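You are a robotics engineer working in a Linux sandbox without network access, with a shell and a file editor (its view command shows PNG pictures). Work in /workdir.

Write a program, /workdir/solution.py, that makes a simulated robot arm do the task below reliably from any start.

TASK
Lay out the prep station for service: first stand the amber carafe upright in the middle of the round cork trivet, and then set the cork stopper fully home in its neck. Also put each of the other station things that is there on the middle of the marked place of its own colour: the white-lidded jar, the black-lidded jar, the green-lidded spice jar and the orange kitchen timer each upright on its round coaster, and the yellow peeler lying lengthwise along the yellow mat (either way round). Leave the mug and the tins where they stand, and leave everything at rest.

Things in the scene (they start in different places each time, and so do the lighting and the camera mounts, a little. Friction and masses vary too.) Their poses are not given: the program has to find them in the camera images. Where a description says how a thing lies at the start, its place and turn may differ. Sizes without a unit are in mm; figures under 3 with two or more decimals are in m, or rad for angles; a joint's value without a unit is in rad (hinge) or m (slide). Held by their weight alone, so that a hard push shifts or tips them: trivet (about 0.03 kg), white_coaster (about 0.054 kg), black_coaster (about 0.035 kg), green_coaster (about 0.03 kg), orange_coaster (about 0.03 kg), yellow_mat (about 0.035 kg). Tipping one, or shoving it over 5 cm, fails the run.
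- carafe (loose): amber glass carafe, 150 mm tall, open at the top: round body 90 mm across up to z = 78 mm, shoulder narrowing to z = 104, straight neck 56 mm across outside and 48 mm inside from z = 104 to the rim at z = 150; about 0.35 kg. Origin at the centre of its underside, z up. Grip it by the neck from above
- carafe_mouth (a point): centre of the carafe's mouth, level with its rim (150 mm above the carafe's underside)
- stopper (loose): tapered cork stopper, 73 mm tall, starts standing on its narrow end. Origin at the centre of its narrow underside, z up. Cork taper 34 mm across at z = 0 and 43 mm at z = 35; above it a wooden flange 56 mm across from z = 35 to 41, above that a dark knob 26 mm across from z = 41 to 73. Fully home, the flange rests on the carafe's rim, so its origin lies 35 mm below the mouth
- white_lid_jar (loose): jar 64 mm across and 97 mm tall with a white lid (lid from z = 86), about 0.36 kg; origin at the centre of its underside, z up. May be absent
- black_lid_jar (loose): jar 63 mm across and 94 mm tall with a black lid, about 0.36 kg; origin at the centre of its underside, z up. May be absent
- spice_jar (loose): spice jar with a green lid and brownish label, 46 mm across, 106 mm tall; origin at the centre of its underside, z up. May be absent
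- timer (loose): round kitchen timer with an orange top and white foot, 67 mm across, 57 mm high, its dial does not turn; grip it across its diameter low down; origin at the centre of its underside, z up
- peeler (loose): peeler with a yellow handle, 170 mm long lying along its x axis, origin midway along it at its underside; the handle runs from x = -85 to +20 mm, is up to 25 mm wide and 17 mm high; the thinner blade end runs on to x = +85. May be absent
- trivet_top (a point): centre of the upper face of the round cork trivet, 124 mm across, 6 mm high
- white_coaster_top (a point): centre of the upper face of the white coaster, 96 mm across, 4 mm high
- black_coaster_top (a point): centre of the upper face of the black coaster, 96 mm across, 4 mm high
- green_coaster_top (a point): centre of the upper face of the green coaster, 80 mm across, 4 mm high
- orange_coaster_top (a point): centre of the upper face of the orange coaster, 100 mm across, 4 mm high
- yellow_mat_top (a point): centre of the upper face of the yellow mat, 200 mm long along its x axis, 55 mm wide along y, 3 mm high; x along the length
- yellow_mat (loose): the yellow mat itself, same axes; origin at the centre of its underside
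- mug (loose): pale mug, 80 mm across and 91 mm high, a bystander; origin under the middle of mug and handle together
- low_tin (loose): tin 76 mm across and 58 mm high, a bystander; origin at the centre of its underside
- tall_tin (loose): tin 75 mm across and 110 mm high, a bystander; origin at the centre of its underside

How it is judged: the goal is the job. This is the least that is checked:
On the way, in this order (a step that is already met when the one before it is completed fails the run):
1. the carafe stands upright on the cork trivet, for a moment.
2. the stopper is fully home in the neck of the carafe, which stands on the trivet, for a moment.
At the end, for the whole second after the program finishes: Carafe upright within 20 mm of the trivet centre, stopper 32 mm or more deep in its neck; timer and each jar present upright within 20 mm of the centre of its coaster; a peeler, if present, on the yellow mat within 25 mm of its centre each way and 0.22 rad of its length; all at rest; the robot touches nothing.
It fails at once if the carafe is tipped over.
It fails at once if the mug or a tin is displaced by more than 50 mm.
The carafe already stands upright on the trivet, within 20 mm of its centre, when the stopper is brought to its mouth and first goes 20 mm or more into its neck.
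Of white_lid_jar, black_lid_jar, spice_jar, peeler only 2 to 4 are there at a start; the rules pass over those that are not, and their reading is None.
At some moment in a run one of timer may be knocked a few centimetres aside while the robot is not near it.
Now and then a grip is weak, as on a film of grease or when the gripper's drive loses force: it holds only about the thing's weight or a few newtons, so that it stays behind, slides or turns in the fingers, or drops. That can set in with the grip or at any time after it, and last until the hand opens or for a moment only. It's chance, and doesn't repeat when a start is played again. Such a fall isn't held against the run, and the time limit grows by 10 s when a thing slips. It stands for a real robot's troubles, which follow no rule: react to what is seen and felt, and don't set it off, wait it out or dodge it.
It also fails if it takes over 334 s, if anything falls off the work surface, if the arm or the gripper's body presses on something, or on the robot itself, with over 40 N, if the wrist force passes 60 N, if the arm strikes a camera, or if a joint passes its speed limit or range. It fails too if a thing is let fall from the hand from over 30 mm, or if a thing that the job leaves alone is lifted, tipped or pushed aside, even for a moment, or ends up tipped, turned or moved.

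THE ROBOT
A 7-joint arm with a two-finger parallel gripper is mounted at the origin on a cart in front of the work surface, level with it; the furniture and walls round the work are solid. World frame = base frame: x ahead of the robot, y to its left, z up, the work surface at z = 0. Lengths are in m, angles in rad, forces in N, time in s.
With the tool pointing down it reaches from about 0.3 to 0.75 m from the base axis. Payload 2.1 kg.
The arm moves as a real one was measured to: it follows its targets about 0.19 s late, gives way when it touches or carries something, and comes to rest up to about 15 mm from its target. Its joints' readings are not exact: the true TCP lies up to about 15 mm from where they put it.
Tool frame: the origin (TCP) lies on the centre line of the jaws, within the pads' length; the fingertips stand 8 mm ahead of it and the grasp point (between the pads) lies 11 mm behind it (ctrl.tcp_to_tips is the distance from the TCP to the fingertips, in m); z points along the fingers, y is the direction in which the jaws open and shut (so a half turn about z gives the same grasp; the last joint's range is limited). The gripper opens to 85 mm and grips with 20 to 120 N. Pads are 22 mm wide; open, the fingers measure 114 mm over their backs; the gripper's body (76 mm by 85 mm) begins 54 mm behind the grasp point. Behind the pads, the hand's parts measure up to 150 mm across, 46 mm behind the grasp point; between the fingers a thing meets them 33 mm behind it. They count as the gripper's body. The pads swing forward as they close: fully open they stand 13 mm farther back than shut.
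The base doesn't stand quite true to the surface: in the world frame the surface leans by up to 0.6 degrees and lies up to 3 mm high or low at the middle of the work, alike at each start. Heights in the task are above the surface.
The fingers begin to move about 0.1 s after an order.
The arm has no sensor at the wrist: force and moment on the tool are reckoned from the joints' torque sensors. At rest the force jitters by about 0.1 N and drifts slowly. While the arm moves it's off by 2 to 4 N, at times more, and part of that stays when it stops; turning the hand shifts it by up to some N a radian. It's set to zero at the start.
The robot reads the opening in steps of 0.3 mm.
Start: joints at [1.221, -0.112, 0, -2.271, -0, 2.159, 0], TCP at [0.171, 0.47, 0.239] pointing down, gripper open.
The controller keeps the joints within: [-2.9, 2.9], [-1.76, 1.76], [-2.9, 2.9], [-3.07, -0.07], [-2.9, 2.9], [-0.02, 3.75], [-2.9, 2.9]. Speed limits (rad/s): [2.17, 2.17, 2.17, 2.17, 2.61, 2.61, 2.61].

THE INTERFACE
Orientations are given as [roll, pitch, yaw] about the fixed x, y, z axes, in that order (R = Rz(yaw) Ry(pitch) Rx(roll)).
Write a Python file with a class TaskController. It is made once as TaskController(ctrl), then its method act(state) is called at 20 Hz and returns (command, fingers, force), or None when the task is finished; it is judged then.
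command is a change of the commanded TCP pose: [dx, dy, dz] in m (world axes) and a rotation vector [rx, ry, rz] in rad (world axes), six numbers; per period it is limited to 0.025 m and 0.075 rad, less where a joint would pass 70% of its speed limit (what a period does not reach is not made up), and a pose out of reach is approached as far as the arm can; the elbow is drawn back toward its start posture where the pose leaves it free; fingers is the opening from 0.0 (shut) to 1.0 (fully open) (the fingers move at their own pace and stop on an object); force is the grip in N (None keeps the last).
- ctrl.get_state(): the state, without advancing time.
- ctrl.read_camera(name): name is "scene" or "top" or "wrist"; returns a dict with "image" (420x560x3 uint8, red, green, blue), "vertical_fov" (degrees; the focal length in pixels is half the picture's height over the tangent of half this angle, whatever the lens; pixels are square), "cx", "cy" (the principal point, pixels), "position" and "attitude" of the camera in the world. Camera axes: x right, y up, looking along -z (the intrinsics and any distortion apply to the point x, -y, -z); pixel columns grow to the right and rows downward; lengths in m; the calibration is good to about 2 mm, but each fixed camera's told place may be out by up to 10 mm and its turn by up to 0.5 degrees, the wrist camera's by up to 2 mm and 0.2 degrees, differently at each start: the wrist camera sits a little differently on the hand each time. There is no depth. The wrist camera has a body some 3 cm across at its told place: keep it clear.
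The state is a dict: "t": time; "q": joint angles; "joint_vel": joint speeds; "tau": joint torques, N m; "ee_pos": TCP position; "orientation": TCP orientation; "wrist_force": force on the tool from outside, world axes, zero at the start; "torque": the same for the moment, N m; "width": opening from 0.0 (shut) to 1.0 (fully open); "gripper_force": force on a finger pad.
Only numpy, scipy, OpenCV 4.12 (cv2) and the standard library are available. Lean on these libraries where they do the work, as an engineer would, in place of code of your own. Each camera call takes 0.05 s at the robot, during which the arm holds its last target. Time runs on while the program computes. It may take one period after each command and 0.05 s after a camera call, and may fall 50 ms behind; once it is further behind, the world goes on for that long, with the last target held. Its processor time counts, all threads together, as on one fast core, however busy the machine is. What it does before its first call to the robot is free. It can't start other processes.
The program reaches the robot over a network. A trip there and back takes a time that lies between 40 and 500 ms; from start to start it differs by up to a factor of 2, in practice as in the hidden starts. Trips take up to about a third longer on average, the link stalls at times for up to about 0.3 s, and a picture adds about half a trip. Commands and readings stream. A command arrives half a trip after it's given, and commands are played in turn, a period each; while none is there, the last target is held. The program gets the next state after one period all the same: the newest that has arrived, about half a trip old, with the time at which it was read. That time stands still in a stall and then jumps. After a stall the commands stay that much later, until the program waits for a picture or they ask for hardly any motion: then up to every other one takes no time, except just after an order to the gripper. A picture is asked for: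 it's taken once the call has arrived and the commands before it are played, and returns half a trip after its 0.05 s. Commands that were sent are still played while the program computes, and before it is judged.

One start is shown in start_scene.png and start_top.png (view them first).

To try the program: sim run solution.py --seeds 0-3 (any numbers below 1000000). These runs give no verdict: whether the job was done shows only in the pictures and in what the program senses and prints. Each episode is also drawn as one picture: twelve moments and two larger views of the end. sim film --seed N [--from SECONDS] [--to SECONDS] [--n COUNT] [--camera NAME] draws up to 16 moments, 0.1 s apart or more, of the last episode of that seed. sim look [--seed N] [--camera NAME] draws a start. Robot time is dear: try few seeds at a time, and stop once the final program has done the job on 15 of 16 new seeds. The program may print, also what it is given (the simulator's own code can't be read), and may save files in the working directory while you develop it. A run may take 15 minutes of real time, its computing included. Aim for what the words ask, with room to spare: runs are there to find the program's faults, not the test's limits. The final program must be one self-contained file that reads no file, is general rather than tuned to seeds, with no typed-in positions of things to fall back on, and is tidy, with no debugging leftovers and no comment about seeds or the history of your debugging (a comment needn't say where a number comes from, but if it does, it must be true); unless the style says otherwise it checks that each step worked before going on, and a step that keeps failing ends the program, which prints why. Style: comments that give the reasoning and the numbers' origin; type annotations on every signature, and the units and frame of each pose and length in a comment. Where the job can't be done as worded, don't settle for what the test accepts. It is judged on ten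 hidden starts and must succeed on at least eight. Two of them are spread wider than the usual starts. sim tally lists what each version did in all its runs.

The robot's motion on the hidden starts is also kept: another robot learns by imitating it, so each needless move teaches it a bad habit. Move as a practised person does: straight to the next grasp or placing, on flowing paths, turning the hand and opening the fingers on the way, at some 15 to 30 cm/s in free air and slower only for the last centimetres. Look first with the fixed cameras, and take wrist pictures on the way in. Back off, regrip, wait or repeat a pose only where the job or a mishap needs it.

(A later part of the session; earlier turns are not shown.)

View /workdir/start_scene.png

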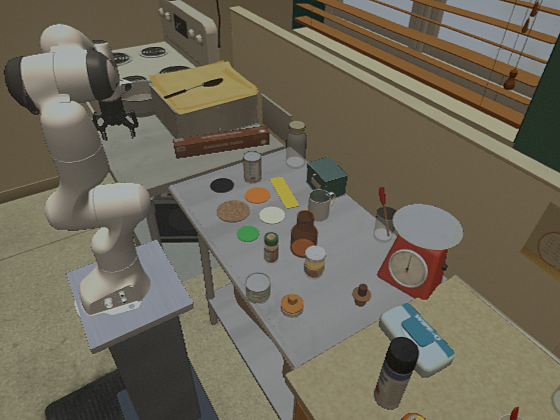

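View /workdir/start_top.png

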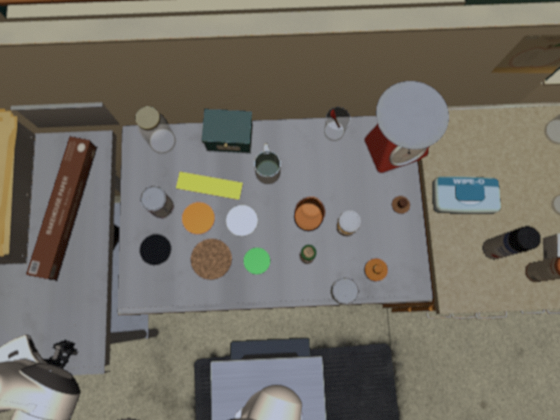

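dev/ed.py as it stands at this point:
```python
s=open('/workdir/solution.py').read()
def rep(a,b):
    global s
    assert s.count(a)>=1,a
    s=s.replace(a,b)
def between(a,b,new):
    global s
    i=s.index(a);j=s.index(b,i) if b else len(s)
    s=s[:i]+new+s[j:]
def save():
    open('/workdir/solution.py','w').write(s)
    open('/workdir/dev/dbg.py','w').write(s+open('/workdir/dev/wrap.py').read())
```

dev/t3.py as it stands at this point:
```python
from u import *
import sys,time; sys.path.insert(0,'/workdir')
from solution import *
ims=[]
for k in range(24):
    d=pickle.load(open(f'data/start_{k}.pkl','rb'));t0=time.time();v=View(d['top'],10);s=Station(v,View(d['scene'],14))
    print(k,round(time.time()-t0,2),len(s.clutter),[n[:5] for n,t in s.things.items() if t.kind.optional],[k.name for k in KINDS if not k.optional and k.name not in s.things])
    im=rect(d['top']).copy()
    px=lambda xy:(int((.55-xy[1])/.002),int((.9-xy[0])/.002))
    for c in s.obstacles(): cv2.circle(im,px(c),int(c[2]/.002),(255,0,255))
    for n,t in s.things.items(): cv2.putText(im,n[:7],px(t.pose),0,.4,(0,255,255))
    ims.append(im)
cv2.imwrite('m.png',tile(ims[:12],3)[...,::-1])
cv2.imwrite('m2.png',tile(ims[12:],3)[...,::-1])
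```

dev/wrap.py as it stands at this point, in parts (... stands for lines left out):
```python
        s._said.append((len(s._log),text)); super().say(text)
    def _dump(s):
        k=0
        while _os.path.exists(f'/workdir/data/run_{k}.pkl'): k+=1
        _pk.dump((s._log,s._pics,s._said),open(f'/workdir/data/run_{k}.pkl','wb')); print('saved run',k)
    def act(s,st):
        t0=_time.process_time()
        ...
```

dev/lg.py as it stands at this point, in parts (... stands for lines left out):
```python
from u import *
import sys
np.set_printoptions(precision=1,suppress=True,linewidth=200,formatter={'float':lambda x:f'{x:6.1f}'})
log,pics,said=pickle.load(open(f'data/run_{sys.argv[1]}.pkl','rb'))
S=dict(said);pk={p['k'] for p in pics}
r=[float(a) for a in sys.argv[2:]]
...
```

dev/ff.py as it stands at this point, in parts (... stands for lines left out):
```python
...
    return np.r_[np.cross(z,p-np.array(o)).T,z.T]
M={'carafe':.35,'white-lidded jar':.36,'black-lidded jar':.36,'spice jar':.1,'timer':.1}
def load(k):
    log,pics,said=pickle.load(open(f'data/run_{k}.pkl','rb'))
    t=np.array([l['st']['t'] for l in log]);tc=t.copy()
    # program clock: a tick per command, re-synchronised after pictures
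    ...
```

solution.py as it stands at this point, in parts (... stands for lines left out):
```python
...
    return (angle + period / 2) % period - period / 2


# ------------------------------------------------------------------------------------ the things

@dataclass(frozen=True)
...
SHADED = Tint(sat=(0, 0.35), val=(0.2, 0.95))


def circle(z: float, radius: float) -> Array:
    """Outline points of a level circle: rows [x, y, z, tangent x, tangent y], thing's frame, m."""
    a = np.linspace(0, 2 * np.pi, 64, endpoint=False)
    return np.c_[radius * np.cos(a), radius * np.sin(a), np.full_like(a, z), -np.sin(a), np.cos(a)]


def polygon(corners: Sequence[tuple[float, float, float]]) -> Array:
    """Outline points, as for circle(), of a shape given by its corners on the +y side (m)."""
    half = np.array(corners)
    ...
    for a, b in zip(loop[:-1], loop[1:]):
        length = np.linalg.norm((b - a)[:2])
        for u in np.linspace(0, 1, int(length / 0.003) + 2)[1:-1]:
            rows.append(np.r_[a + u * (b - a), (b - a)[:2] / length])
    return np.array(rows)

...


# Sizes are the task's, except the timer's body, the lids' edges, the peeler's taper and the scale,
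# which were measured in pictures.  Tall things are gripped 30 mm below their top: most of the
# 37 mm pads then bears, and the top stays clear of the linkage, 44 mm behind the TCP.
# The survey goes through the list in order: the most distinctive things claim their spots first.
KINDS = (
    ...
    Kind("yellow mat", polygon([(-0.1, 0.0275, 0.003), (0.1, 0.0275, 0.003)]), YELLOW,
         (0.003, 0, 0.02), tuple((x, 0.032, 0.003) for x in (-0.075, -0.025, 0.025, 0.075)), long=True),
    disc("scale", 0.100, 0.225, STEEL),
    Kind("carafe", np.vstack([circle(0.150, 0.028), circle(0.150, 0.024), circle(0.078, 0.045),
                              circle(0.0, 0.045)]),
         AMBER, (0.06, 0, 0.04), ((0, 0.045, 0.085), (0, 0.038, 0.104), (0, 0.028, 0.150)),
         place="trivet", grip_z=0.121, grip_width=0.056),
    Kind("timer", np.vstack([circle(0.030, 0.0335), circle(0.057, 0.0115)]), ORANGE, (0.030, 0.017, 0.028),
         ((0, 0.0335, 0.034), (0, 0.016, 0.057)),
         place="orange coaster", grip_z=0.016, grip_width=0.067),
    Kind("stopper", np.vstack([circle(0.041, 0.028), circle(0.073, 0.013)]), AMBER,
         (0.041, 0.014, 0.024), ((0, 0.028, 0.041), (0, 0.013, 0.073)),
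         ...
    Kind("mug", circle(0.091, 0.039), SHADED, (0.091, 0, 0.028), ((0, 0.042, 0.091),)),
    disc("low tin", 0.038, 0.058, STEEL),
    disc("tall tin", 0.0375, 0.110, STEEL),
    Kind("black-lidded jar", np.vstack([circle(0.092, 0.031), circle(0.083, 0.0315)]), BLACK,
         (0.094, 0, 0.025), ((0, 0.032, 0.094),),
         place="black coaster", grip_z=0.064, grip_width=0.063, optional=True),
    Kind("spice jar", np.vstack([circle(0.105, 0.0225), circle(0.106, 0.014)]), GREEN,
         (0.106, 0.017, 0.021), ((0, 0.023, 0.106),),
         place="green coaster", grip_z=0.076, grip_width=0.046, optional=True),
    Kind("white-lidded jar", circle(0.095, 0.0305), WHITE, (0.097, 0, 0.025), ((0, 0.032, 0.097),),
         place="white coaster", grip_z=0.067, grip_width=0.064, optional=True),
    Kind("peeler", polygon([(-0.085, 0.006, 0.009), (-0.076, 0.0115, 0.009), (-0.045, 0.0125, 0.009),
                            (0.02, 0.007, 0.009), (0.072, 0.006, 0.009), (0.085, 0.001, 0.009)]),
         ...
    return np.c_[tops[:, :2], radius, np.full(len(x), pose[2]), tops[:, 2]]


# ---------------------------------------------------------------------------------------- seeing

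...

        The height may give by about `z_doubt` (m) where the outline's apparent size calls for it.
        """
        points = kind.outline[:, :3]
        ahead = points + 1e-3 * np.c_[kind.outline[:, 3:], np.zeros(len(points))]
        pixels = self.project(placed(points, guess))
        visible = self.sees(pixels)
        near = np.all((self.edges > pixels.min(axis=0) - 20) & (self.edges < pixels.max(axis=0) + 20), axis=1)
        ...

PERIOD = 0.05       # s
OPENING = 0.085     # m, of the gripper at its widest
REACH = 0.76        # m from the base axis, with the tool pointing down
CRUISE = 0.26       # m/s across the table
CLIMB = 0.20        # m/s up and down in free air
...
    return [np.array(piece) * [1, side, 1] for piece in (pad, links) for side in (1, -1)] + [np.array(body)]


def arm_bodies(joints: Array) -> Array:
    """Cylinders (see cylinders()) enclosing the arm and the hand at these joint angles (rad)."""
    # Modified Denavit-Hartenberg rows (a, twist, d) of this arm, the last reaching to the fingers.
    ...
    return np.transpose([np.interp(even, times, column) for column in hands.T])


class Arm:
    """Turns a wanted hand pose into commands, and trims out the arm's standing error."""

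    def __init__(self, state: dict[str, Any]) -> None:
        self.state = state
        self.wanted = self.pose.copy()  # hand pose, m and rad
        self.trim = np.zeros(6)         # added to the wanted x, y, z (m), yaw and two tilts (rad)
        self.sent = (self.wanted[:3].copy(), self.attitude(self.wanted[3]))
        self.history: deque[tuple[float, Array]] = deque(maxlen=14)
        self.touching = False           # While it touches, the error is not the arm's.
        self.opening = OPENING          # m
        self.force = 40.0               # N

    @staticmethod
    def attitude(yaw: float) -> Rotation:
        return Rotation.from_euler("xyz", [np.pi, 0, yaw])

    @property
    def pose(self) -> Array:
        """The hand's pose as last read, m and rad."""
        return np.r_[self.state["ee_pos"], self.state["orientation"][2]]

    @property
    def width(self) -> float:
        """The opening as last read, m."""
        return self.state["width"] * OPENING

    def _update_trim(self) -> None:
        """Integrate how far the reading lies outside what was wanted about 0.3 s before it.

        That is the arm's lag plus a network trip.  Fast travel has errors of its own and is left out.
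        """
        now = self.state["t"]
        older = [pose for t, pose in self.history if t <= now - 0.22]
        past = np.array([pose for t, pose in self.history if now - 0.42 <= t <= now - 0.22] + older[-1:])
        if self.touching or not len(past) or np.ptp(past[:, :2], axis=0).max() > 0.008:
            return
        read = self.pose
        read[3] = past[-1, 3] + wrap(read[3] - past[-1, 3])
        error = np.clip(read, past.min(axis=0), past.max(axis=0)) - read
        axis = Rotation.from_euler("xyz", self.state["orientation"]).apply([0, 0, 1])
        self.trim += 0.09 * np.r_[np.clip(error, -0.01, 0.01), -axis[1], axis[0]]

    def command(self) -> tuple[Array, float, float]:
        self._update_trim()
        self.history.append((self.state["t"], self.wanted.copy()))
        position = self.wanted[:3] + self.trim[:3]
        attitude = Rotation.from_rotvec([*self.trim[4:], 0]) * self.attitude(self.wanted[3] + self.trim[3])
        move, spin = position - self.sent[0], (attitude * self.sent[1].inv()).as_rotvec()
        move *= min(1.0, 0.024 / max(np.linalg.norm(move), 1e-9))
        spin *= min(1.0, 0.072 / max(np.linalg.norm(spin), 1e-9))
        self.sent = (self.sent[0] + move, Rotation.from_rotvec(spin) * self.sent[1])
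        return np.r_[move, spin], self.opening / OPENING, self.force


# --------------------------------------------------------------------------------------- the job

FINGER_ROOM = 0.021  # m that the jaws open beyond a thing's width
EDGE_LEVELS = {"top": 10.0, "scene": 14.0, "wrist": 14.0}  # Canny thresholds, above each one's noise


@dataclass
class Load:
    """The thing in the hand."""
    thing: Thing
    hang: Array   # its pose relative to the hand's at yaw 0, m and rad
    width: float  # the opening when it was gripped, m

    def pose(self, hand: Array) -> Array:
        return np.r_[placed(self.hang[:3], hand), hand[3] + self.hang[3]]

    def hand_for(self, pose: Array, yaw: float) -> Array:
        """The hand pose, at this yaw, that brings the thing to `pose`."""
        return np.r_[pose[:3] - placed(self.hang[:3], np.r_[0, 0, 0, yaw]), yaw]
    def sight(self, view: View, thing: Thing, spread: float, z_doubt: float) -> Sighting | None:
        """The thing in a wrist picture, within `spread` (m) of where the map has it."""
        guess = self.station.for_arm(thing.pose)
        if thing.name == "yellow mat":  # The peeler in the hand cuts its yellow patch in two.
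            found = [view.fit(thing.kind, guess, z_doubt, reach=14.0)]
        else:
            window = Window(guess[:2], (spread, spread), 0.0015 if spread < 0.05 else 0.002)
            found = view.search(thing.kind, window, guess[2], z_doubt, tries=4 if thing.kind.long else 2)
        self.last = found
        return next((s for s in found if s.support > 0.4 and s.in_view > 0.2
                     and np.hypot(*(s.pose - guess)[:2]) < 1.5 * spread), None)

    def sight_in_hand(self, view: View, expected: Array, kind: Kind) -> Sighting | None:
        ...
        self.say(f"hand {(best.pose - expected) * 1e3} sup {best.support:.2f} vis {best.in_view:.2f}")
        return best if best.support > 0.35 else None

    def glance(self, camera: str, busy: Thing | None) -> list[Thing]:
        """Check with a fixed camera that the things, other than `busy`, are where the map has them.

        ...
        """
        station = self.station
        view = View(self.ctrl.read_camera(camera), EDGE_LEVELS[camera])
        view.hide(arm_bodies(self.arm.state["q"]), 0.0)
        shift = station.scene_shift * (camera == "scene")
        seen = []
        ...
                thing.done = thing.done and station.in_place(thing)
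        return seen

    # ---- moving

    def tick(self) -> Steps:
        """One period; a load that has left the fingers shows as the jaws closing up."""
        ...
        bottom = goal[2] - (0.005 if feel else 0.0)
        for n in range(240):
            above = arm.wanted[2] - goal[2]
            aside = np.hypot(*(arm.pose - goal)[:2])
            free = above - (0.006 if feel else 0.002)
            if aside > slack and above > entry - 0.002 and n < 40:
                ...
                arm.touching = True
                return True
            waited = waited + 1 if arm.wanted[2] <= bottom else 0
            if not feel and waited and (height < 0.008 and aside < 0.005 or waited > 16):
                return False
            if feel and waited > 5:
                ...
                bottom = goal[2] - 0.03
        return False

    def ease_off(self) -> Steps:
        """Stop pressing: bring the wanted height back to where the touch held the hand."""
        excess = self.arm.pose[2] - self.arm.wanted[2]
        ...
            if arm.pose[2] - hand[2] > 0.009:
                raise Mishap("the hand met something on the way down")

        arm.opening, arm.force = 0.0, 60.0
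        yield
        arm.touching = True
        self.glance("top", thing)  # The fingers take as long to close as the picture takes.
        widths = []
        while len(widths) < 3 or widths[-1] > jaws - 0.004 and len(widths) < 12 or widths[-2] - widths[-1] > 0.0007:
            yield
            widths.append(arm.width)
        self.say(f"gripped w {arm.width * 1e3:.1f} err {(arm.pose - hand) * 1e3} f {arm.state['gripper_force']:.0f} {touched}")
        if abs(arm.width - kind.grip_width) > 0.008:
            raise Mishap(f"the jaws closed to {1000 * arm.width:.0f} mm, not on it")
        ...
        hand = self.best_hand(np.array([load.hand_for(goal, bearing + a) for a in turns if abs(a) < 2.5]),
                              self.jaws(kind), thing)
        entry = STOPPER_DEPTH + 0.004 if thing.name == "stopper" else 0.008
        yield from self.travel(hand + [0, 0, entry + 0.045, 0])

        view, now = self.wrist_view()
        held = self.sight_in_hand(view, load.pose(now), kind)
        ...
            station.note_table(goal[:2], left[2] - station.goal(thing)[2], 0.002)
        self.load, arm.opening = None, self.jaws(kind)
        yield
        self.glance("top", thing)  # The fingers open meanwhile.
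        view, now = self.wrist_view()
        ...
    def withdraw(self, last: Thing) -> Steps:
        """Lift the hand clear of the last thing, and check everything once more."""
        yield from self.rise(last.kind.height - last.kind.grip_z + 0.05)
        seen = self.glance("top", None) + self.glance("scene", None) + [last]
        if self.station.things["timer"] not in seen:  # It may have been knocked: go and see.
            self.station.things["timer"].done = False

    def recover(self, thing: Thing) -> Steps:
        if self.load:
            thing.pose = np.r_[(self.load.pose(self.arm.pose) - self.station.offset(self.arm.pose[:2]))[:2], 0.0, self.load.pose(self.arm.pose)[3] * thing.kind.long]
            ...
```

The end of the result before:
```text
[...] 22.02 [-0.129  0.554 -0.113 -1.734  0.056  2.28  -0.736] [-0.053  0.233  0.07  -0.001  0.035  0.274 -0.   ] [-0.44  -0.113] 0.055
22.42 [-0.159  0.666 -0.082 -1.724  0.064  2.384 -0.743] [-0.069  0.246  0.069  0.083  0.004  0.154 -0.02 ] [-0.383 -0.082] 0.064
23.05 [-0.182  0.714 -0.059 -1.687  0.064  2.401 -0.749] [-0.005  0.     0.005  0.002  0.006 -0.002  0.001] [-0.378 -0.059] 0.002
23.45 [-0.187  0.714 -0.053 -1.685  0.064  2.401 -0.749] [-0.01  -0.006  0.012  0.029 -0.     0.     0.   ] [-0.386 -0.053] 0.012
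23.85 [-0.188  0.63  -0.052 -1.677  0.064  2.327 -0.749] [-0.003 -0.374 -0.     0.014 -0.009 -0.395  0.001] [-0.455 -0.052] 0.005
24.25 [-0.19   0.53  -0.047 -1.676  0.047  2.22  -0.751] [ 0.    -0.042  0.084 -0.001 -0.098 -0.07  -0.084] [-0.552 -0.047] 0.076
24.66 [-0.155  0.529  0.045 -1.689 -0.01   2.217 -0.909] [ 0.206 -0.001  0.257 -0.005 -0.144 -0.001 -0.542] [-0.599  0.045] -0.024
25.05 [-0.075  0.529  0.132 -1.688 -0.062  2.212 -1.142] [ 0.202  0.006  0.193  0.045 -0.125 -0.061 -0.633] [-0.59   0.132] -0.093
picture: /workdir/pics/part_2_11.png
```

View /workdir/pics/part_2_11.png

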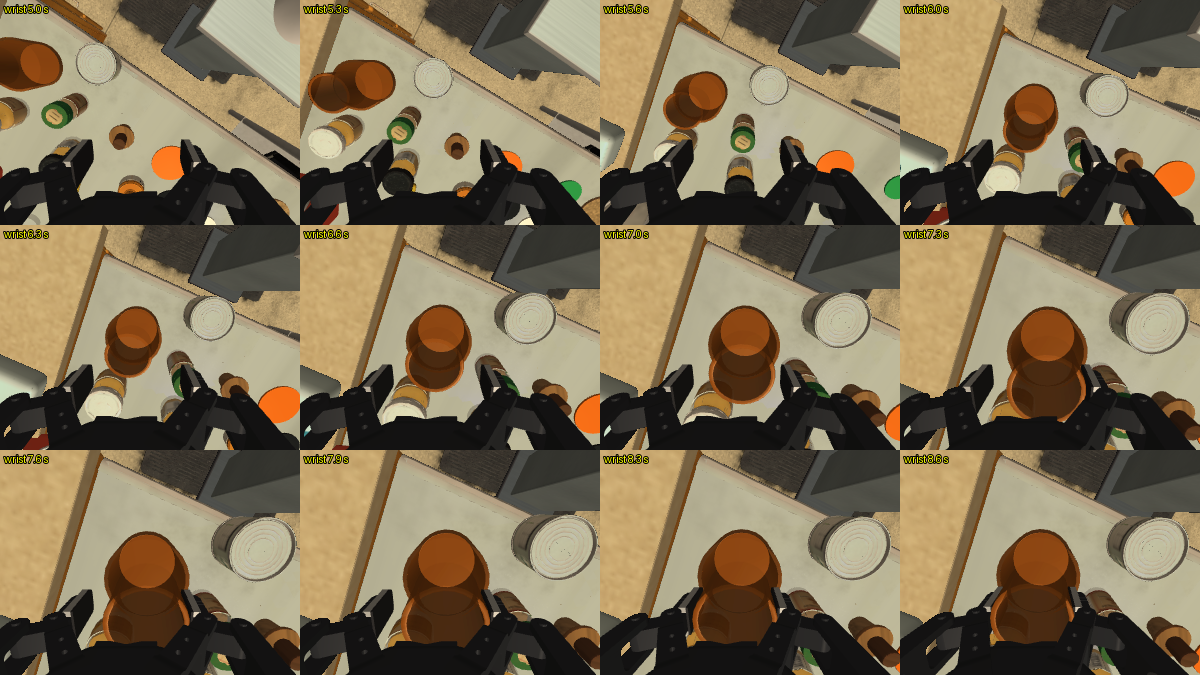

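```bash
cd /workdir/dev; cat > wrap.py <<'E'


import pickle as _pk, os as _os, time as _time
np.set_printoptions(precision=1,suppress=True,linewidth=200)
_Base=TaskController
class _Ctrl:
    def __init__(s,c,o): s.c=c; s.o=o; s.tcp_to_tips=c.tcp_to_tips
    def get_state(s): return s.c.get_state()
    def read_camera(s,n):
        d=s.c.read_camera(n); s.o._w('pic',dict(d,name=n,k=s.o._n,t=s.o.arm.state['t'],load=s.o.load.thing.name if s.o.load else None)); return d
class TaskController(_Base):
    def __init__(s,ctrl):
        s._n=0;k=2
        while True:
            try: s._f=open(f'/workdir/data/run_{k}.pkl','xb');break
            except FileExistsError: k+=1
        print('run',k)
        super().__init__(_Ctrl(ctrl,s))
    def _w(s,*a): _pk.dump(a,s._f);s._f.flush()
    def say(s,text):
        s._w('say',(s._n,text)); super().say(text)
    def note(s,**k): s._w('note',dict(k,k=s._n))
    def act(s,st):
        t0=_time.process_time()
        try: r=super().act(st)
        except Exception:
            import traceback; print(traceback.format_exc()); r=None
        if r is None: return None
        s._w('log',dict(st=st,want=s.arm.wanted.copy(),trim=s.arm.trim.copy(),cmd=r,cpu=_time.process_time()-t0,load=s.load.thing.name if s.load else None));s._n+=1
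        return r
E
cat >> u.py <<'E'
def run(k):
    f=open(f'/workdir/data/run_{k}.pkl','rb')
    if int(k)<2: return pickle.load(f)
    o=dict(log=[],pic=[],say=[],note=[])
    try:
        while True:
            a,b=pickle.load(f);o[a].append(b)
    except EOFError: pass
    return o['log'],o['pic'],o['say']
E
sed -i "s/pickle.load(open(f'data\/run_{sys.argv\[1\]}.pkl','rb'))/run(sys.argv[1])/; s/pickle.load(open(f'data\/run_{k}.pkl','rb'))/run(k)/" pics.py lg.py ff.py
python3 - <<'E'
from ed import *
between('def circle(','def polygon','''NEAR, FAR = 1, -1  # An edge that shows only where the wall faces the camera, or only where it doesn't.


def circle(z: float, radius: float, side: int = 0) -> Array:
    """Outline points of a level circle: rows [x, y, z, tangent x, tangent y, side], thing's frame, m."""
    a = np.linspace(0, 2 * np.pi, 64, endpoint=False)
    return np.c_[radius * np.cos(a), radius * np.sin(a), 0 * a + z, -np.sin(a), np.cos(a), 0 * a + side]


''')
rep('(b - a)[:2] / length])','(b - a)[:2] / length, 0])')
rep('''circle(0.078, 0.045),
                              circle(0.0, 0.045)''','''circle(0.078, 0.045, FAR),
                              circle(0.0, 0.045, NEAR)''')
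rep('circle(0.092, 0.031), circle(0.083, 0.0315)','circle(0.092, 0.031, FAR), circle(0.083, 0.0315, NEAR)')
rep('np.vstack([circle(0.030, 0.0335), circle(0.057, 0.0115)])','circle(0.030, 0.0335)')
rep('grip_z=0.121','grip_z=0.127');rep('grip_z=0.016','grip_z=0.021');rep('grip_z=0.064','grip_z=0.072');rep('grip_z=0.076','grip_z=0.083');rep('grip_z=0.067','grip_z=0.075')
rep('''Tall things are gripped 30 mm below their top: most of the
# 37 mm pads then bears, and the top stays clear of the linkage, 44 mm behind the TCP.''','''Tall things are gripped with the TCP some 22 mm below their top:
# the middle of the pads then bears, and the links, which begin 36 mm behind the TCP, stay clear.''')
rep('''        points = kind.outline[:, :3]
        ahead = points + 1e-3 * np.c_[kind.outline[:, 3:], np.zeros(len(points))]
''','''        outward = kind.outline[:, 4:2:-1] * [1, -1] @ turn(guess[3]).T
        facing = np.sum(outward * (self.eye - placed(kind.outline[:, :3], guess))[:, :2], axis=1)
        outline = kind.outline[kind.outline[:, 5] * facing >= 0]
        points = outline[:, :3]
        ahead = points + 1e-3 * np.c_[outline[:, 3:5], np.zeros(len(points))]
''')
between('def arm_bodies','def gaps','''def arm_chain(joints: Array) -> tuple[Array, Array]:
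    """Origins (m) and axes of the seven joints at these angles (rad), world frame."""
    # The arm's modified Denavit-Hartenberg rows: a (m), twist (quarter turns), d (m).
    links = ((0, 0, 0.333), (0, -1, 0), (0, 1, 0.316), (0.0825, 1, 0), (-0.0825, -1, 0.384), (0, 1, 0), (0.088, 1, 0))
    frame, origins, axes = Rotation.identity(), [np.zeros(3)], []
    for (a, twist, d), angle in zip(links, joints):
        corner = origins[-1] + frame.apply([a, 0, 0])
        frame = frame * Rotation.from_euler("XZ", [twist * np.pi / 2, angle])
        axes.append(frame.apply([0, 0, 1]))
        origins.append(corner + d * axes[-1])
    return np.array(origins[1:]), np.array(axes)


def arm_bodies(state: dict[str, Any]) -> Array:
    """Cylinders (see cylinders()) that enclose the arm and the hand."""
    knots = np.vstack([arm_chain(state["q"])[0][[0, 2, 3, 4, 6]], state["ee_pos"] + [0, 0, 0.04]])
    x, y, z = np.linspace(knots[:-1], knots[1:], 4).reshape(-1, 3).T
    return np.c_[x, y, np.full(len(x), 0.105), z - 0.04, z + 0.07]


''')
rep('arm_bodies(self.arm.state["q"])','arm_bodies(self.arm.state)')
between('class Arm:','# ------------','''class Arm:
    """Turns a wanted hand pose into commands that make up for the arm's friction and sag."""

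    # How far (rad) friction holds each joint short of its target; fitted to logged moves.
    STICKING = np.array([0.001, 0.002, 0.001, 0.002, 0.016, 0.016, 0.016])

    def __init__(self, state: dict[str, Any]) -> None:
        self.state = state
        self.wanted = self.pose.copy()  # hand pose, m and rad
        self.trim = np.zeros(6)         # learnt correction: x, y, z (m) and a rotation vector (rad)
        self.error = np.zeros(2)        # wanted minus read xy, the lag allowed for, m
        self.heading = np.zeros(7)      # the way each joint last turned, -1..1
        self.sent = (self.wanted[:3].copy(), self.attitude(self.wanted[3]))
        self.history = deque([(state["t"], self.wanted.copy())] * 2, maxlen=16)
        self.touching = False           # While it touches, the error is not the arm's.
        self.opening = OPENING          # m

    @staticmethod
    def attitude(yaw: float) -> Rotation:
        return Rotation.from_euler("xyz", [np.pi, 0, yaw])

    @property
    def pose(self) -> Array:
        """The hand's pose as last read, m and rad."""
        return np.r_[self.state["ee_pos"], self.state["orientation"][2]]

    @property
    def width(self) -> float:
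        """The opening as last read, m."""
        return self.state["width"] * OPENING

    def _update_trim(self) -> None:
        """Integrate how far the reading lies outside what was wanted 0.22 to 0.45 s before it.

        That is the arm's lag plus a network trip.  Fast travel has errors of its own and is left out.
        """
        times, poses = (np.array(column) for column in zip(*self.history))
        first, last = np.searchsorted(times, self.state["t"] - np.array([0.45, 0.22]), side="right")
        past = poses[max(first - 1, 0):max(last, 1)]
        read = self.pose
        read[3] = past[-1, 3] + wrap(read[3] - past[-1, 3])
        error = np.clip(read, past.min(axis=0), past.max(axis=0)) - read
        self.error = error[:2]
        if not self.touching and np.ptp(past[:, :2], axis=0).max() < 0.02:
            axis = Rotation.from_euler("xyz", self.state["orientation"]).apply([0, 0, 1])
            self.trim += 0.09 * np.r_[np.clip(error[:3], -0.01, 0.01), -axis[1], axis[0], error[3]]

    def _friction_lead(self) -> Array:
        """The twist (m, rad) by which to aim beyond the wanted pose, for the way the joints now turn."""
        origins, axes = arm_chain(self.state["q"])
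        jacobian = np.c_[np.cross(axes, self.state["ee_pos"] - origins), axes].T
        step = self.wanted - self.history[-1][1]
        # Beside following the TCP, the controller draws joint 3 back to zero by about 3 % a period.
        drift = np.eye(7)[2] * -0.033 * self.state["q"][2]
        turning = drift + np.linalg.pinv(jacobian) @ (np.r_[step[:3], 0, 0, step[3]] - jacobian @ drift)
        if not self.touching:
            self.heading = np.clip(self.heading + np.clip(turning / 0.004, -0.5, 0.5), -1, 1)
        return jacobian @ (self.STICKING * self.heading)

    def command(self) -> tuple[Array, float, float]:
        self._update_trim()
        lead = self.trim + self._friction_lead()
        self.history.append((self.state["t"], self.wanted.copy()))
        attitude = Rotation.from_rotvec(lead[3:]) * self.attitude(self.wanted[3])
        move, spin = self.wanted[:3] + lead[:3] - self.sent[0], (attitude * self.sent[1].inv()).as_rotvec()
        move *= min(1.0, 0.024 / max(np.linalg.norm(move), 1e-9))  # within the limits per period
        spin *= min(1.0, 0.072 / max(np.linalg.norm(spin), 1e-9))
        self.sent = (self.sent[0] + move, Rotation.from_rotvec(spin) * self.sent[1])
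        return np.r_[move, spin], self.opening / OPENING, GRIP_FORCE


''')
rep('arm.opening, arm.force = 0.0, 60.0','arm.opening = 0.0')
rep('REACH = 0.76 ','GRIP_FORCE = 30.0   # N: eight times the heaviest weight, yet under the 40 N allowed on the links\nREACH = 0.76 ')
rep('aside = np.hypot(*(arm.pose - goal)[:2])','aside = np.hypot(*(arm.error + (goal - arm.wanted)[:2]))')
rep('(height < 0.008 and aside < 0.005 or waited > 16)','(height < 0.009 and aside < 0.007 or waited > 16)')
rep('''        if thing.name == "yellow mat":''','''        if thing.name == "yellow mat":''')
rep('s.in_view > 0.2\n','s.in_view > 0.17\n')
between('    def glance(','    # ---- moving\n','''    def fixed_view(self, camera: str) -> tuple[View, Array]:
        """A fixed camera's picture with the arm masked out, and its poses minus the map's."""
        view = View(self.ctrl.read_camera(camera), EDGE_LEVELS[camera])
        view.hide(arm_bodies(self.arm.state), 0.0)
        return view, self.station.scene_shift * (camera == "scene")

    def watch_timer(self, busy: Thing) -> None:
        """Unless the hand is `busy` with the timer, see from above whether it has been knocked."""
        station, timer = self.station, self.station.things["timer"]
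        if busy is timer:
            return
        view, _ = self.fixed_view("top")
        there = view.fit(timer.kind, timer.pose, FIXED_Z)
        if there.in_view > 0.5 and there.support > 0.7:
            return
        window = Window(timer.pose[:2], (0.09, 0.09), 0.002)
        found = view.search(timer.kind, window, 0.0, FIXED_Z, station.standing(timer), tries=2)
        self.say(f"   watch {there.support:.2f} {there.in_view:.2f} {[(round(s.support, 2), round(s.in_view, 2)) for s in found]}") if there.in_view > 0.5 else None
        if found and found[0].support > 0.75 and found[0].in_view > 0.6:
            moved = np.hypot(*(found[0].pose - timer.pose)[:2])
            if moved > 0.008:
                self.say(f"the timer has been knocked {1000 * moved:.0f} mm aside")
                timer.pose = found[0].pose
                timer.done = station.in_place(timer)

''')
rep('self.glance("top", thing)','self.watch_timer(thing)')
rep('''        widths = []
        while len(widths) < 3 or widths[-1] > jaws - 0.004 and len(widths) < 12 or widths[-2] - widths[-1] > 0.0007:
            yield
            widths.append(arm.width)
''','''        yield from self.jaws_settle(jaws - 0.004)
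''')
rep('''    def ease_off''','''    def jaws_settle(self, below: float) -> Steps:
        """Wait until the closing jaws, having passed the opening `below` (m), have come to a stop."""
        for _ in range(25):
            before = self.arm.state
            yield
            still = (before["width"] - self.arm.state["width"]) * OPENING < 0.0007
            if self.arm.state["t"] > before["t"] and still and self.arm.width < below:
                return

    def ease_off''')
rep('''        yield
        self.watch_timer(thing)  # The fingers open meanwhile.
''','''        yield
        self.watch_timer(thing)  # The fingers open meanwhile.
        yield
''')
between('''        seen = self.glance("top", None)''','    def recover','''        views = [self.fixed_view(camera) for camera in ("top", "scene")]
        for thing in self.station.things.values():
            if thing.done and thing is not last:
                fits = [(view.fit(thing.kind, thing.pose + shift, FIXED_Z), shift) for view, shift in views]
                self.say(f"audit {thing.name} " + " ".join(f"{s.support:.2f}/{s.in_view:.2f}/{np.hypot(*(s.pose - shift - thing.pose)[:2]) * 1e3:.0f}" for s, shift in fits))
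                shown = [s for s, _ in fits if s.in_view > 0.6]
                # Only the timer moves by itself, so the others may be trusted where the arm hides them.
                if not any(s.support > 0.5 for s in shown) and (len(shown) == 2 or thing.name == "timer"):
                    self.say(f"the {thing.name} needs a closer look")
                    thing.done, thing.disturbed = False, True

''')
rep('''        yield from self.travel(hand + [0, 0, entry + 0.045, 0])
''','''        yield from self.travel(hand + [0, 0, entry + 0.05, 0])
''')
save()
E
cd ..;  python3 dev/t3.py | awk '{printf "%s; ", $0}'; sim run dev/dbg.py --seeds 10-13
```

```text
0 1.03 102 ['black', 'white'] []; 1 1.01 115 ['black', 'spice', 'white', 'peele'] []; 2 1.05 152 ['black', 'spice', 'white', 'peele'] []; 3 0.98 130 ['black', 'spice', 'white'] []; 4 0.97 113 ['black', 'white'] []; 5 1.02 133 ['black', 'white', 'peele'] []; 6 0.89 94 ['spice', 'peele'] []; 7 0.91 121 ['black', 'peele'] []; 8 0.9 132 ['black', 'spice', 'white'] []; 9 0.93 126 ['black', 'white'] []; 10 1.02 80 ['black', 'spice', 'white', 'peele'] []; 11 0.97 142 ['black', 'spice', 'white', 'peele'] []; 12 0.93 133 ['black', 'spice', 'white', 'peele'] []; 13 0.92 84 ['black', 'white', 'peele'] []; 14 0.92 105 ['black', 'white'] []; 15 0.93 110 ['black', 'spice', 'white', 'peele'] []; 16 0.91 155 ['black', 'white', 'peele'] []; 17 0.93 100 ['black', 'spice', 'white', 'peele'] []; 18 1.02 120 ['black', 'spice', 'white', 'peele'] []; 19 1.08 113 ['black', 'spice', 'white', 'peele'] []; 20 0.91 55 ['black', 'white'] []; 21 0.85 104 ['black', 'spice', 'white'] []; 22 0.86 118 ['black', 'spice', 'white', 'peele'] []; 23 0.86 111 ['black', 'spice', 'peele'] []; seed 10: ran (69.24 s, 0.93 s of it while the program computed)
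  peaks (forces smoothed over 0.04 s; joint_speed as a share of its limit): {'wrist_N': 21.48, 'joint_speed': 0.47}
  printed:
    run 5
       0.0 s  to be placed: carafe, timer, stopper, black-lidded jar, spice jar, white-lidded jar, peeler
       4.8 s  see carafe [  3.8 -11.5   3.7  -0. ] sup 0.83 vis 1.00 gap 0.128 Z look [ 513.6 -320.5] 3.7
       7.0 s  gripped w 54.5 err [ 3.  -6.  -5.9 -0.9] f 35 False
       9.8 s  hand [ 1.9  1.2 -1.6  0. ] sup 0.47 vis 0.63
       9.8 s  Z hang [ 516.5 -326.4] 1.5
       9.8 s  see trivet [ 4.6 -0.2  0.1 -0. ] sup 1.00 vis 0.44 gap 0.467
      11.1 s  touch True err [-0.  -3.  -0.2  3. ] Z touch [483.3 129.1] 1.1
      11.4 s  hand [ 0.6  0.4 -1.8  0. ] sup 0.40 vis 0.85
      11.4 s  placed carafe [ 0.7 -2.5  0.   0. ] True
      13.4 s  see stopper [ 2.6  0.2  1.5 -0. ] sup 0.89 vis 1.00 gap 0.066 Z look [565.4 -94.4] 2.9
      15.1 s  gripped w 25.0 err [ 3.2 -0.5  2.1 -3.1] f 29 False
      16.6 s  hand [ 2.2  0.7  2.5 -0. ] sup 0.50 vis 0.70
      16.6 s  Z hang [568.6 -94.9] 4.1
      16.6 s  see carafe [-2.  -5.5  0.5 -0. ] sup 0.76 vis 0.65 gap 0.478
      18.3 s  touch True err [0.3 0.1 2.6 0.2] Z touch [482.4 121.2] 4.2
      18.7 s  hand [ 1.8  1.3 -2.  -0. ] sup 0.51 vis 0.90
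      18.7 s  placed stopper [2.1 1.4 0.  0. ] True
      21.1 s  see spice jar [ 1.  -1.1  0.8 -0. ] sup 0.90 vis 1.00 gap 0.089 Z look [ 580.9 -233.6] 3.6
      22.7 s  gripped w 44.1 err [ 0.9 -1.4 -0.5 -3.3] f 31 False
      25.9 s  hand [-0.   0.1  5.7 -0. ] sup 0.72 vis 0.73
      25.9 s  Z hang [ 581.8 -234.9] 8.5
      25.9 s  see green coaster [-0.1  2.3  0.4 -0. ] sup 1.00 vis 0.58 gap 0.030
      27.3 s  touch True err [2.4 0.1 6.  1.9] Z touch [430.2 358.5] 8.0
      27.8 s  hand [ 2.7  1.  -0.7  0. ] sup 0.73 vis 1.00
      27.8 s  placed spice jar [5.1 1.2 0.  0. ] True
      30.6 s  see white-lidded jar [-4.3  2.  -0.4 -0. ] sup 0.61 vis 1.00 gap 0.053 Z look [ 434.5 -139.2] 3.0
      32.2 s  gripped w 62.2 err [-1.3 -0.2 -1.5 -6.4] f 35 False
      33.7 s  hand [-0.2 -0.1  7.7 -0. ] sup 0.71 vis 0.38
      33.7 s  Z hang [ 433.2 -139.4] 11.0
      33.7 s  unseen white coaster []
      34.9 s  touch True err [ 0.  -1.  10.2 -1.4] Z touch [649.1 -42.2] 14.1
      35.3 s  hand [ 2.  -0.  -2.4  0. ] sup 0.46 vis 0.81
      35.3 s  placed white-lidded jar [ 1.9 -1.   0.  -0. ] True
      36.9 s  see peeler [ 0.8 -1.5  1.3  3.8] sup 0.67 vis 1.00 gap 0.033 Z look [ 585.8 -171. ] 8.7
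      38.6 s  gripped w 21.5 err [-2.6  0.4  2.1  1.9] f 30 False
      41.3 s  hand [ 0.9 -2.   0.4 -5.1] sup 0.85 vis 0.70
      41.3 s  Z hang [ 611.2 -169.8] 7.8
      41.3 s  see yellow mat [-4.1  1.6 -0.  16. ] sup 1.00 vis 0.34 gap 0.021
      42.6 s  touch True err [-0.1  1.2 -0.2 -2.2] Z touch [707.7  83.2] 9.3
      43.0 s  hand [0.1 1.6 2.2 4.7] sup 0.88 vis 0.92
      43.0 s  placed peeler [  -0.     2.8    0.  3144.1] True
      45.6 s  see timer [ 1.6 -2.1 -1.4  0. ] sup 1.00 vis 1.00 gap 0.030 Z look [ 639.8 -301.6] 5.1
      47.2 s  gripped w 66.0 err [ 2.8 -1.4  1.2  6.4] f 34 False
      49.0 s  hand [ 0.8  0.4 -0.1  0. ] sup 0.74 vis 0.78
      49.0 s  Z hang [ 642.5 -302.9] 6.3
      49.0 s  see orange coaster [-0.3  0.6 -0.4 -0. ] sup 0.97 vis 0.48 gap 0.023
      50.6 s  touch True err [-4.5 -2.2 -2.4 -2.5] Z touch [487.9  10.2] 3.2
      50.8 s  hand [ 0.6  0.7 -0.4  0. ] sup 0.80 vis 1.00
      50.8 s  placed timer [-3.8 -1.4  0.   0. ] True
      52.8 s  see black-lidded jar [ 0.5 -0.6  2.2 -0. ] sup 0.92 vis 1.00 gap 0.032 Z look [ 422.  -267.7] 6.7
      54.0 s     watch 0.31 1.00 [(0.95, 1.0), (0.34, 1.0)]
      54.0 s  the timer has been knocked 47 mm aside
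      54.4 s  gripped w 61.8 err [ 0.4  0.6 -2.  -7.1] f 34 False
      57.1 s  hand [-0.  -0.4  3.  -0. ] sup 0.88 vis 0.41
      57.1 s  Z hang [ 422.4 -267.1] 7.7
      57.1 s  see black coaster [-0.4 -2.1 -0.1 -0. ] sup 1.00 vis 0.45 gap 0.036
      58.4 s  touch True err [ 2.6 -1.5  4.3  2.7] Z touch [625.4 253.4] 12.0
      58.9 s  hand [ 1.  -0.3 -1.4  0. ] sup 0.92 vis 0.76
      58.9 s  placed black-lidded jar [ 3.7 -1.7  0.   0. ] True
      61.1 s  see timer [1.4 3.1 1.1 0. ] sup 0.97 vis 1.00 gap 0.001 Z look [520.8  42.6] 6.5
      62.8 s  gripped w 66.0 err [-1.4 -0.5  2.3  0.3] f 34 False
      64.5 s  hand [1.3 0.7 3.2 0. ] sup 0.65 vis 0.72
      64.5 s  Z hang [519.3  42.1] 8.6
      64.5 s  see orange coaster [ 0.7  1.2 -0.8  0. ] sup 1.00 vis 0.62 gap 0.023
      66.2 s  touch True err [-2.4  0.2 -1.8 -0.9] Z touch [488.6  11.3] 3.8
      66.4 s  hand [ 0.9  1.  -0.7  0. ] sup 0.66 vis 1.00
      66.4 s  placed timer [-1.5  1.3  0.   0. ] True
      67.5 s  audit carafe 0.56/0.09/14 0.00/0.00/0
      67.5 s  audit stopper 0.67/0.09/19 0.00/0.00/0
      67.5 s  audit black-lidded jar 0.77/1.00/4 0.00/0.00/0
      67.5 s  audit spice jar 0.83/1.00/4 0.00/0.00/0
      67.5 s  audit white-lidded jar 0.00/0.00/0 0.95/1.00/11
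      67.5 s  audit peeler 1.00/0.27/7 0.55/0.64/19
      67.5 s  the station is laid out
seed 11: ran (24.01 s, 0.83 s of it while the program computed)
  peaks (forces smoothed over 0.04 s; joint_speed as a share of its limit): {'wrist_N': 19.18, 'joint_speed': 0.41}
  printed:
    run 2
       0.0 s  to be placed: carafe, timer, stopper, black-lidded jar, spice jar, white-lidded jar, peeler
       5.3 s  see carafe [13.4 -5.7 -1.4 -0. ] sup 0.55 vis 1.00 gap 0.240 Z look [ 401.3 -396.7] -1.4
       7.3 s  gripped w 55.6 err [ 1.9 -5.3 -3.4 -3.8] f 34 False
      11.1 s  hand [ 0.7  1.3  0.5 -0. ] sup 0.32 vis 0.82
      11.1 s  see trivet [11.8  6.1  0.1 -0. ] sup 1.00 vis 0.33 gap 0.649
      12.9 s  touch True err [1.8 1.3 1.4 0.5] Z touch [436.  314.5] 0.7
      13.4 s  hand [ 0.4 -0.2  6.7 -0. ] sup 0.69 vis 0.99
      13.4 s  placed carafe [2.2 1.1 0.  0. ] True
      16.4 s  see stopper [ 2.6 -3.5 -3.5  0. ] sup 0.69 vis 1.00 gap 0.049 Z look [ 435.9 -170.3] -4.5
      18.5 s  gripped w 25.0 err [ 6.9 -0.6  4.6 -3.2] f 30 False
      20.9 s  hand [4.5 3.1 0.6 0. ] sup 0.30 vis 0.70
      20.9 s  see carafe [ 3.1  2.1 -0.4  0. ] sup 0.63 vis 0.45 gap 0.666
      22.4 s  touch True err [ 7.  1. 38.  2.] Z touch [441.8 317.3] 34.8
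      22.5 s  giving up: no touch
seed 12: ran (66.57 s, 0.88 s of it while the program computed)
  peaks (forces smoothed over 0.04 s; joint_speed as a share of its limit): {'wrist_N': 19.5, 'joint_speed': 0.5}
  printed:
    run 4
       0.0 s  to be placed: carafe, timer, stopper, black-lidded jar, spice jar, white-lidded jar, peeler
       4.4 s  see carafe [  2.6 -14.2   4.4  -0. ] sup 0.84 vis 1.00 gap 0.243 Z look [ 452.1 -180.6] 4.4
       6.2 s  gripped w 55.2 err [ 2.8 -2.4 -2.  -5.1] f 34 False
       8.2 s  hand [-0.9 -0.3  3.5  0. ] sup 0.39 vis 0.77
       8.2 s  Z hang [ 454.9 -183. ] 7.2
       8.2 s  unseen trivet []
       9.4 s  touch True err [ 0.3 -1.8  4.8  3.7] Z touch [565.7 191.9] 10.1
       9.8 s  hand [ 1.4  0.6 -0.1 -0. ] sup 0.55 vis 0.94
       9.8 s  placed carafe [ 1.7 -1.1  0.  -0. ] True
      12.5 s  see stopper [ 2.2 -2.3 -1.  -0. ] sup 0.85 vis 1.00 gap 0.074 Z look [ 546.3 -230.9] 5.7
      14.2 s  gripped w 25.0 err [ 2.5 -1.9  2.  -3.4] f 30 False
      16.3 s  hand [ 2.4  2.2 -2.1  0. ] sup 0.61 vis 0.65
      16.3 s  Z hang [ 548.8 -232.8] 4.5
      16.3 s  see carafe [ 1.1 -3.4 -0.2  0. ] sup 0.53 vis 0.31 gap 0.510
      19.1 s  touch True err [-0.4  1.3 -3.8  3.7] Z touch [569. 187.] 5.9
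      19.3 s     watch 0.05 1.00 [(1.0, 1.0)]
      19.3 s  the timer has been knocked 33 mm aside
      19.6 s  hand [ 0.   0.6 -0.1 -0. ] sup 0.58 vis 0.95
      19.6 s  placed stopper [-0.4  2.   0.   0. ] True
      21.9 s  see peeler [-0.3 -0.6  3.  -8.1] sup 0.69 vis 1.00 gap 0.027 Z look [ 680.9 -143.4] 8.3
      23.6 s  gripped w 21.5 err [ 2.4 -1.2  3.   0.5] f 30 False
      25.9 s  hand [-0.3  1.3  4.7 -6. ] sup 0.62 vis 0.55
      25.9 s  Z hang [ 658.4 -157.3] 10.8
      25.9 s  see yellow mat [ 0.8  0.4  0.  18. ] sup 0.84 vis 0.26 gap 0.026
      27.6 s  touch True err [ 2.6  0.1  2.4 -8.1] Z touch [690.  173.2] 11.6
      28.1 s  hand [ 0.4  0.3 -0.1 13.1] sup 0.79 vis 0.63
      28.1 s  placed peeler [3.2 0.6 0.  5.1] True
      31.1 s  see black-lidded jar [-3.3  0.9  4.2 -0. ] sup 0.94 vis 1.00 gap 0.030 Z look [ 560.3 -423.8] 10.3
      32.9 s  gripped w 61.8 err [-0.2 -1.8 -4.6  1.3] f 34 False
      36.0 s  hand [-0.1  0.6  4.8 -0. ] sup 0.76 vis 0.39
      36.0 s  Z hang [ 560.1 -425.6] 11.8
      36.0 s  see black coaster [ 0.3  2.6  0.2 -0. ] sup 1.00 vis 0.56 gap 0.102
      37.5 s  touch True err [ 5.1 -2.   5.4 -0.1] Z touch [394.8 232.7] 10.9
      38.1 s  hand [-0.7 -1.6 -1.2  0. ] sup 0.85 vis 0.64
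      38.1 s  placed black-lidded jar [ 4.5 -3.4  0.   0. ] True
      41.0 s  see spice jar [ 1.1 -0.9 -2.1  0. ] sup 0.89 vis 1.00 gap 0.085 Z look [ 441.6 -291.3] 5.4
      42.6 s  gripped w 44.1 err [ 1.1 -2.  -1.1 -3.2] f 31 False
      44.5 s  hand [-0.9  0.4  0.5 -0. ] sup 0.76 vis 0.80
      44.5 s  Z hang [ 442.7 -293.3] 7.8
      44.5 s  see green coaster [-0.4  0.1  0.  -0. ] sup 0.86 vis 0.22 gap 0.070
      46.3 s  touch True err [-0.1 -0.7  0.4  1.2] Z touch [591.6   7.7] 9.5
      46.7 s  hand [ 2.7 -0.2 -1.2  0. ] sup 0.81 vis 1.00
      46.7 s  placed spice jar [ 2.6 -0.8  0.   0. ] True
      48.2 s  see timer [ 2.2  0.  -2.7  0. ] sup 0.97 vis 1.00 gap 0.027 Z look [588.  -87.7] 6.0
      50.2 s  gripped w 66.0 err [-0.7  1.9  2.5  4.8] f 34 False
      51.7 s  hand [ 0.9  1.3 -1.8  0. ] sup 0.71 vis 0.81
      51.7 s  Z hang [587.3 -85.8] 6.8
      51.7 s  see orange coaster [ 0.1  0.3 -1.3  0. ] sup 0.95 vis 0.61 gap 0.045
      53.6 s  touch True err [-4.3 -1.  -4.1 -6.5] Z touch [416.1  92.6] 4.5
      53.8 s  hand [ 1.2  0.2  0.7 -0. ] sup 0.69 vis 1.00
      53.8 s  placed timer [-3.1 -0.7  0.   0. ] True
      56.8 s  see white-lidded jar [-2.2  0.2  2.7 -0. ] sup 0.94 vis 1.00 gap 0.096 Z look [ 392.6 -442.8] 10.4
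      57.9 s     watch 0.66 1.00 [(0.92, 1.0), (0.48, 1.0)]
      58.4 s  gripped w 62.2 err [ 0.2 -0.6 -1.1 -4. ] f 35 False
      62.2 s  hand [-0.7  0.9  3.9  0. ] sup 0.97 vis 0.45
      62.2 s  Z hang [ 392.8 -443.4] 12.0
      62.2 s  see white coaster [ 1.5 -0.2 -0.3  0. ] sup 1.00 vis 0.56 gap 0.028
      63.3 s  touch True err [1.4 0.9 5.6 0.7] Z touch [400.7 335. ] 13.7
      63.8 s  hand [ 0.3 -0.4 -0.9  0. ] sup 0.59 vis 0.88
      63.8 s  placed white-lidded jar [1.8 0.5 0.  0. ] True
      64.8 s  audit carafe 0.64/1.00/1 0.66/1.00/7
      64.8 s  audit timer 0.88/1.00/3 0.61/1.00/3
      64.8 s  audit stopper 0.61/1.00/5 0.70/1.00/3
      64.8 s  audit black-lidded jar 0.67/0.38/2 0.92/1.00/2
      64.8 s  audit spice jar 0.92/1.00/4 0.73/1.00/2
      64.8 s  audit peeler 1.00/1.00/2 0.78/1.00/2
      64.8 s  the station is laid out
seed 13: ran (55.04 s, 0.88 s of it while the program computed)
  peaks (forces smoothed over 0.04 s; joint_speed as a share of its limit): {'wrist_N': 18.79, 'joint_speed': 0.51}
  printed:
    run 3
       0.0 s  to be placed: carafe, timer, stopper, black-lidded jar, white-lidded jar, peeler
       4.9 s  see carafe [-13.7 -12.3   6.7  -0. ] sup 0.83 vis 1.00 gap 0.112 Z look [ 617.6 -206.4] 6.7
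       6.5 s  gripped w 55.2 err [ 3.9 -2.6 -0.6  1.7] f 34 False
       8.4 s  hand [-0.7  1.4  4.6 -0. ] sup 0.56 vis 0.77
       8.4 s  Z hang [ 621.5 -209. ] 10.0
       8.4 s  unseen trivet []
      10.2 s  touch True err [ 0.6  1.   3.6 -8.8] Z touch [676.1 107.3] 11.5
      10.6 s  hand [-0.9  0.6 -1.  -0. ] sup 0.57 vis 0.97
      10.6 s  placed carafe [-0.3  1.6  0.   0. ] True
      13.2 s  see stopper [ 1.2 -0.9 -3.6  0. ] sup 0.83 vis 1.00 gap 0.050 Z look [ 510.3 -237.9] 5.7
      15.1 s  gripped w 25.0 err [-1.9 -0.4 -5.7 -5.2] f 29 False
      17.1 s  hand [ 2.4  3.4 -4.7  0. ] sup 0.54 vis 0.61
      17.1 s  Z hang [ 508.4 -238.3] 3.9
      17.1 s  unseen carafe [Sighting(pose=array([ 0.7,  0.1,  0. , -0. ]), support=1.0, in_view=0.16666666666666666), Sighting(pose=array([ 0.7,  0.1,  0. , -0. ]), support=0.3269230769230769, in_view=0.2708333333333333)]
      19.5 s  touch True err [ 2.5  2.2 -4.2 -1.4] Z touch [675.8 108.9] 7.1
      20.0 s  hand [-0.   0.2 -0.7  0. ] sup 0.57 vis 0.86
      20.0 s  placed stopper [2.5 2.4 0.  0. ] True
      22.2 s  see peeler [ 0.3 -1.6  2.8 11.9] sup 0.71 vis 1.00 gap 0.029 Z look [ 698.7 -147.9] 12.3
      24.5 s  gripped w 21.9 err [ 2.9 -3.2 -1.4  0.9] f 30 False
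      26.2 s  hand [ -0.1   5.7 -15.3 -14.9] sup 0.60 vis 0.83
      26.2 s  see yellow mat [ 3.4  0.2 -0.2 14.3] sup 0.98 vis 0.55 gap 0.004
      28.5 s  touch True err [ -0.2  -1.3 -15.3   7.5] Z touch [571.5  98.9] -7.5
      29.1 s  hand [ 2.1  1.1 -8.3 -8.4] sup 0.55 vis 1.00
      29.1 s  placed peeler [ 1.7 -0.2  0.  -0.8] True
      31.9 s  see white-lidded jar [ 1.8  1.   1.1 -0. ] sup 1.00 vis 1.00 gap 0.026 Z look [ 624.9 -356.9] 12.5
      33.5 s  gripped w 62.2 err [ 1.8 -2.7 -1.5 -4.2] f 34 False
      35.2 s  hand [ 1.5  0.7  0.9 -0. ] sup 0.89 vis 0.86
      35.2 s  Z hang [ 626.6 -359.6] 12.6
      35.2 s  see white coaster [ 0.9 -1.7  1.1 -0. ] sup 1.00 vis 0.73 gap 0.057
      36.3 s  touch True err [-1.4 -2.9  8.4 -0.6] Z touch [534.9 -80.7] 10.6
      36.7 s  hand [ 0.6  0.5  0.2 -0. ] sup 0.87 vis 0.98
      36.7 s  placed white-lidded jar [-0.7 -2.4  0.  -0. ] True
      39.0 s  see timer [ 1.7 -1.9 -0.7  0. ] sup 1.00 vis 1.00 gap 0.061 Z look [ 444.9 -406.9] 5.7
      41.0 s  gripped w 66.0 err [ 2.7 -4.8 -6.3 -0.8] f 34 False
      43.5 s  hand [ 1.7  0.2 -1.7  0. ] sup 0.88 vis 0.91
      43.5 s  Z hang [ 447.5 -411.8] 4.8
      43.5 s  see orange coaster [ 2.2  2.7  1.6 -0. ] sup 0.57 vis 0.69 gap 0.034
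      44.8 s  touch True err [ 3.6 -0.7  6.2 -0.3] Z touch [472.5  81.4] 4.2
      45.0 s  hand [ 2.   0.4 -0.   0. ] sup 0.84 vis 1.00
      45.0 s  placed timer [ 5.7 -0.3  0.  -0. ] True
      46.9 s  see black-lidded jar [ 2.3  0.7  5.  -0. ] sup 0.95 vis 1.00 gap 0.039 Z look [ 407.7 -149.4] 8.1
      48.5 s  gripped w 61.8 err [-2.6  1.5 -2.7 -5.8] f 34 False
      50.7 s  hand [-0.6  1.5  3.4 -0. ] sup 0.76 vis 0.39
      50.7 s  Z hang [ 405.1 -147.9] 7.2
      50.7 s  see black coaster [ 1.4  1.2  1.  -0. ] sup 0.76 vis 0.59 gap 0.031
      51.8 s  touch True err [ 0.7 -1.8  9.   4.2] Z touch [527.8 262. ] 10.2
      52.2 s  hand [0.7 1.2 0.9 0. ] sup 0.81 vis 0.73
      52.2 s  placed black-lidded jar [ 1.4 -0.7  0.  -0. ] True
      53.3 s  audit carafe 0.62/1.00/2 0.60/1.00/11
      53.3 s  audit timer 0.86/1.00/4 0.75/1.00/6
      53.3 s  audit stopper 0.72/1.00/2 0.76/1.00/2
      53.3 s  audit white-lidded jar 0.83/1.00/3 1.00/1.00/1
      53.3 s  audit peeler 1.00/0.93/6 0.60/1.00/19
      53.3 s  the station is laid out
seed 10 drawn, picture: /workdir/pics/film_33_10.png
seed 11 drawn, picture: /workdir/pics/film_33_11.png
seed 12 drawn, picture: /workdir/pics/film_33_12.png
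seed 13 drawn, picture: /workdir/pics/film_33_13.png
4 run
```

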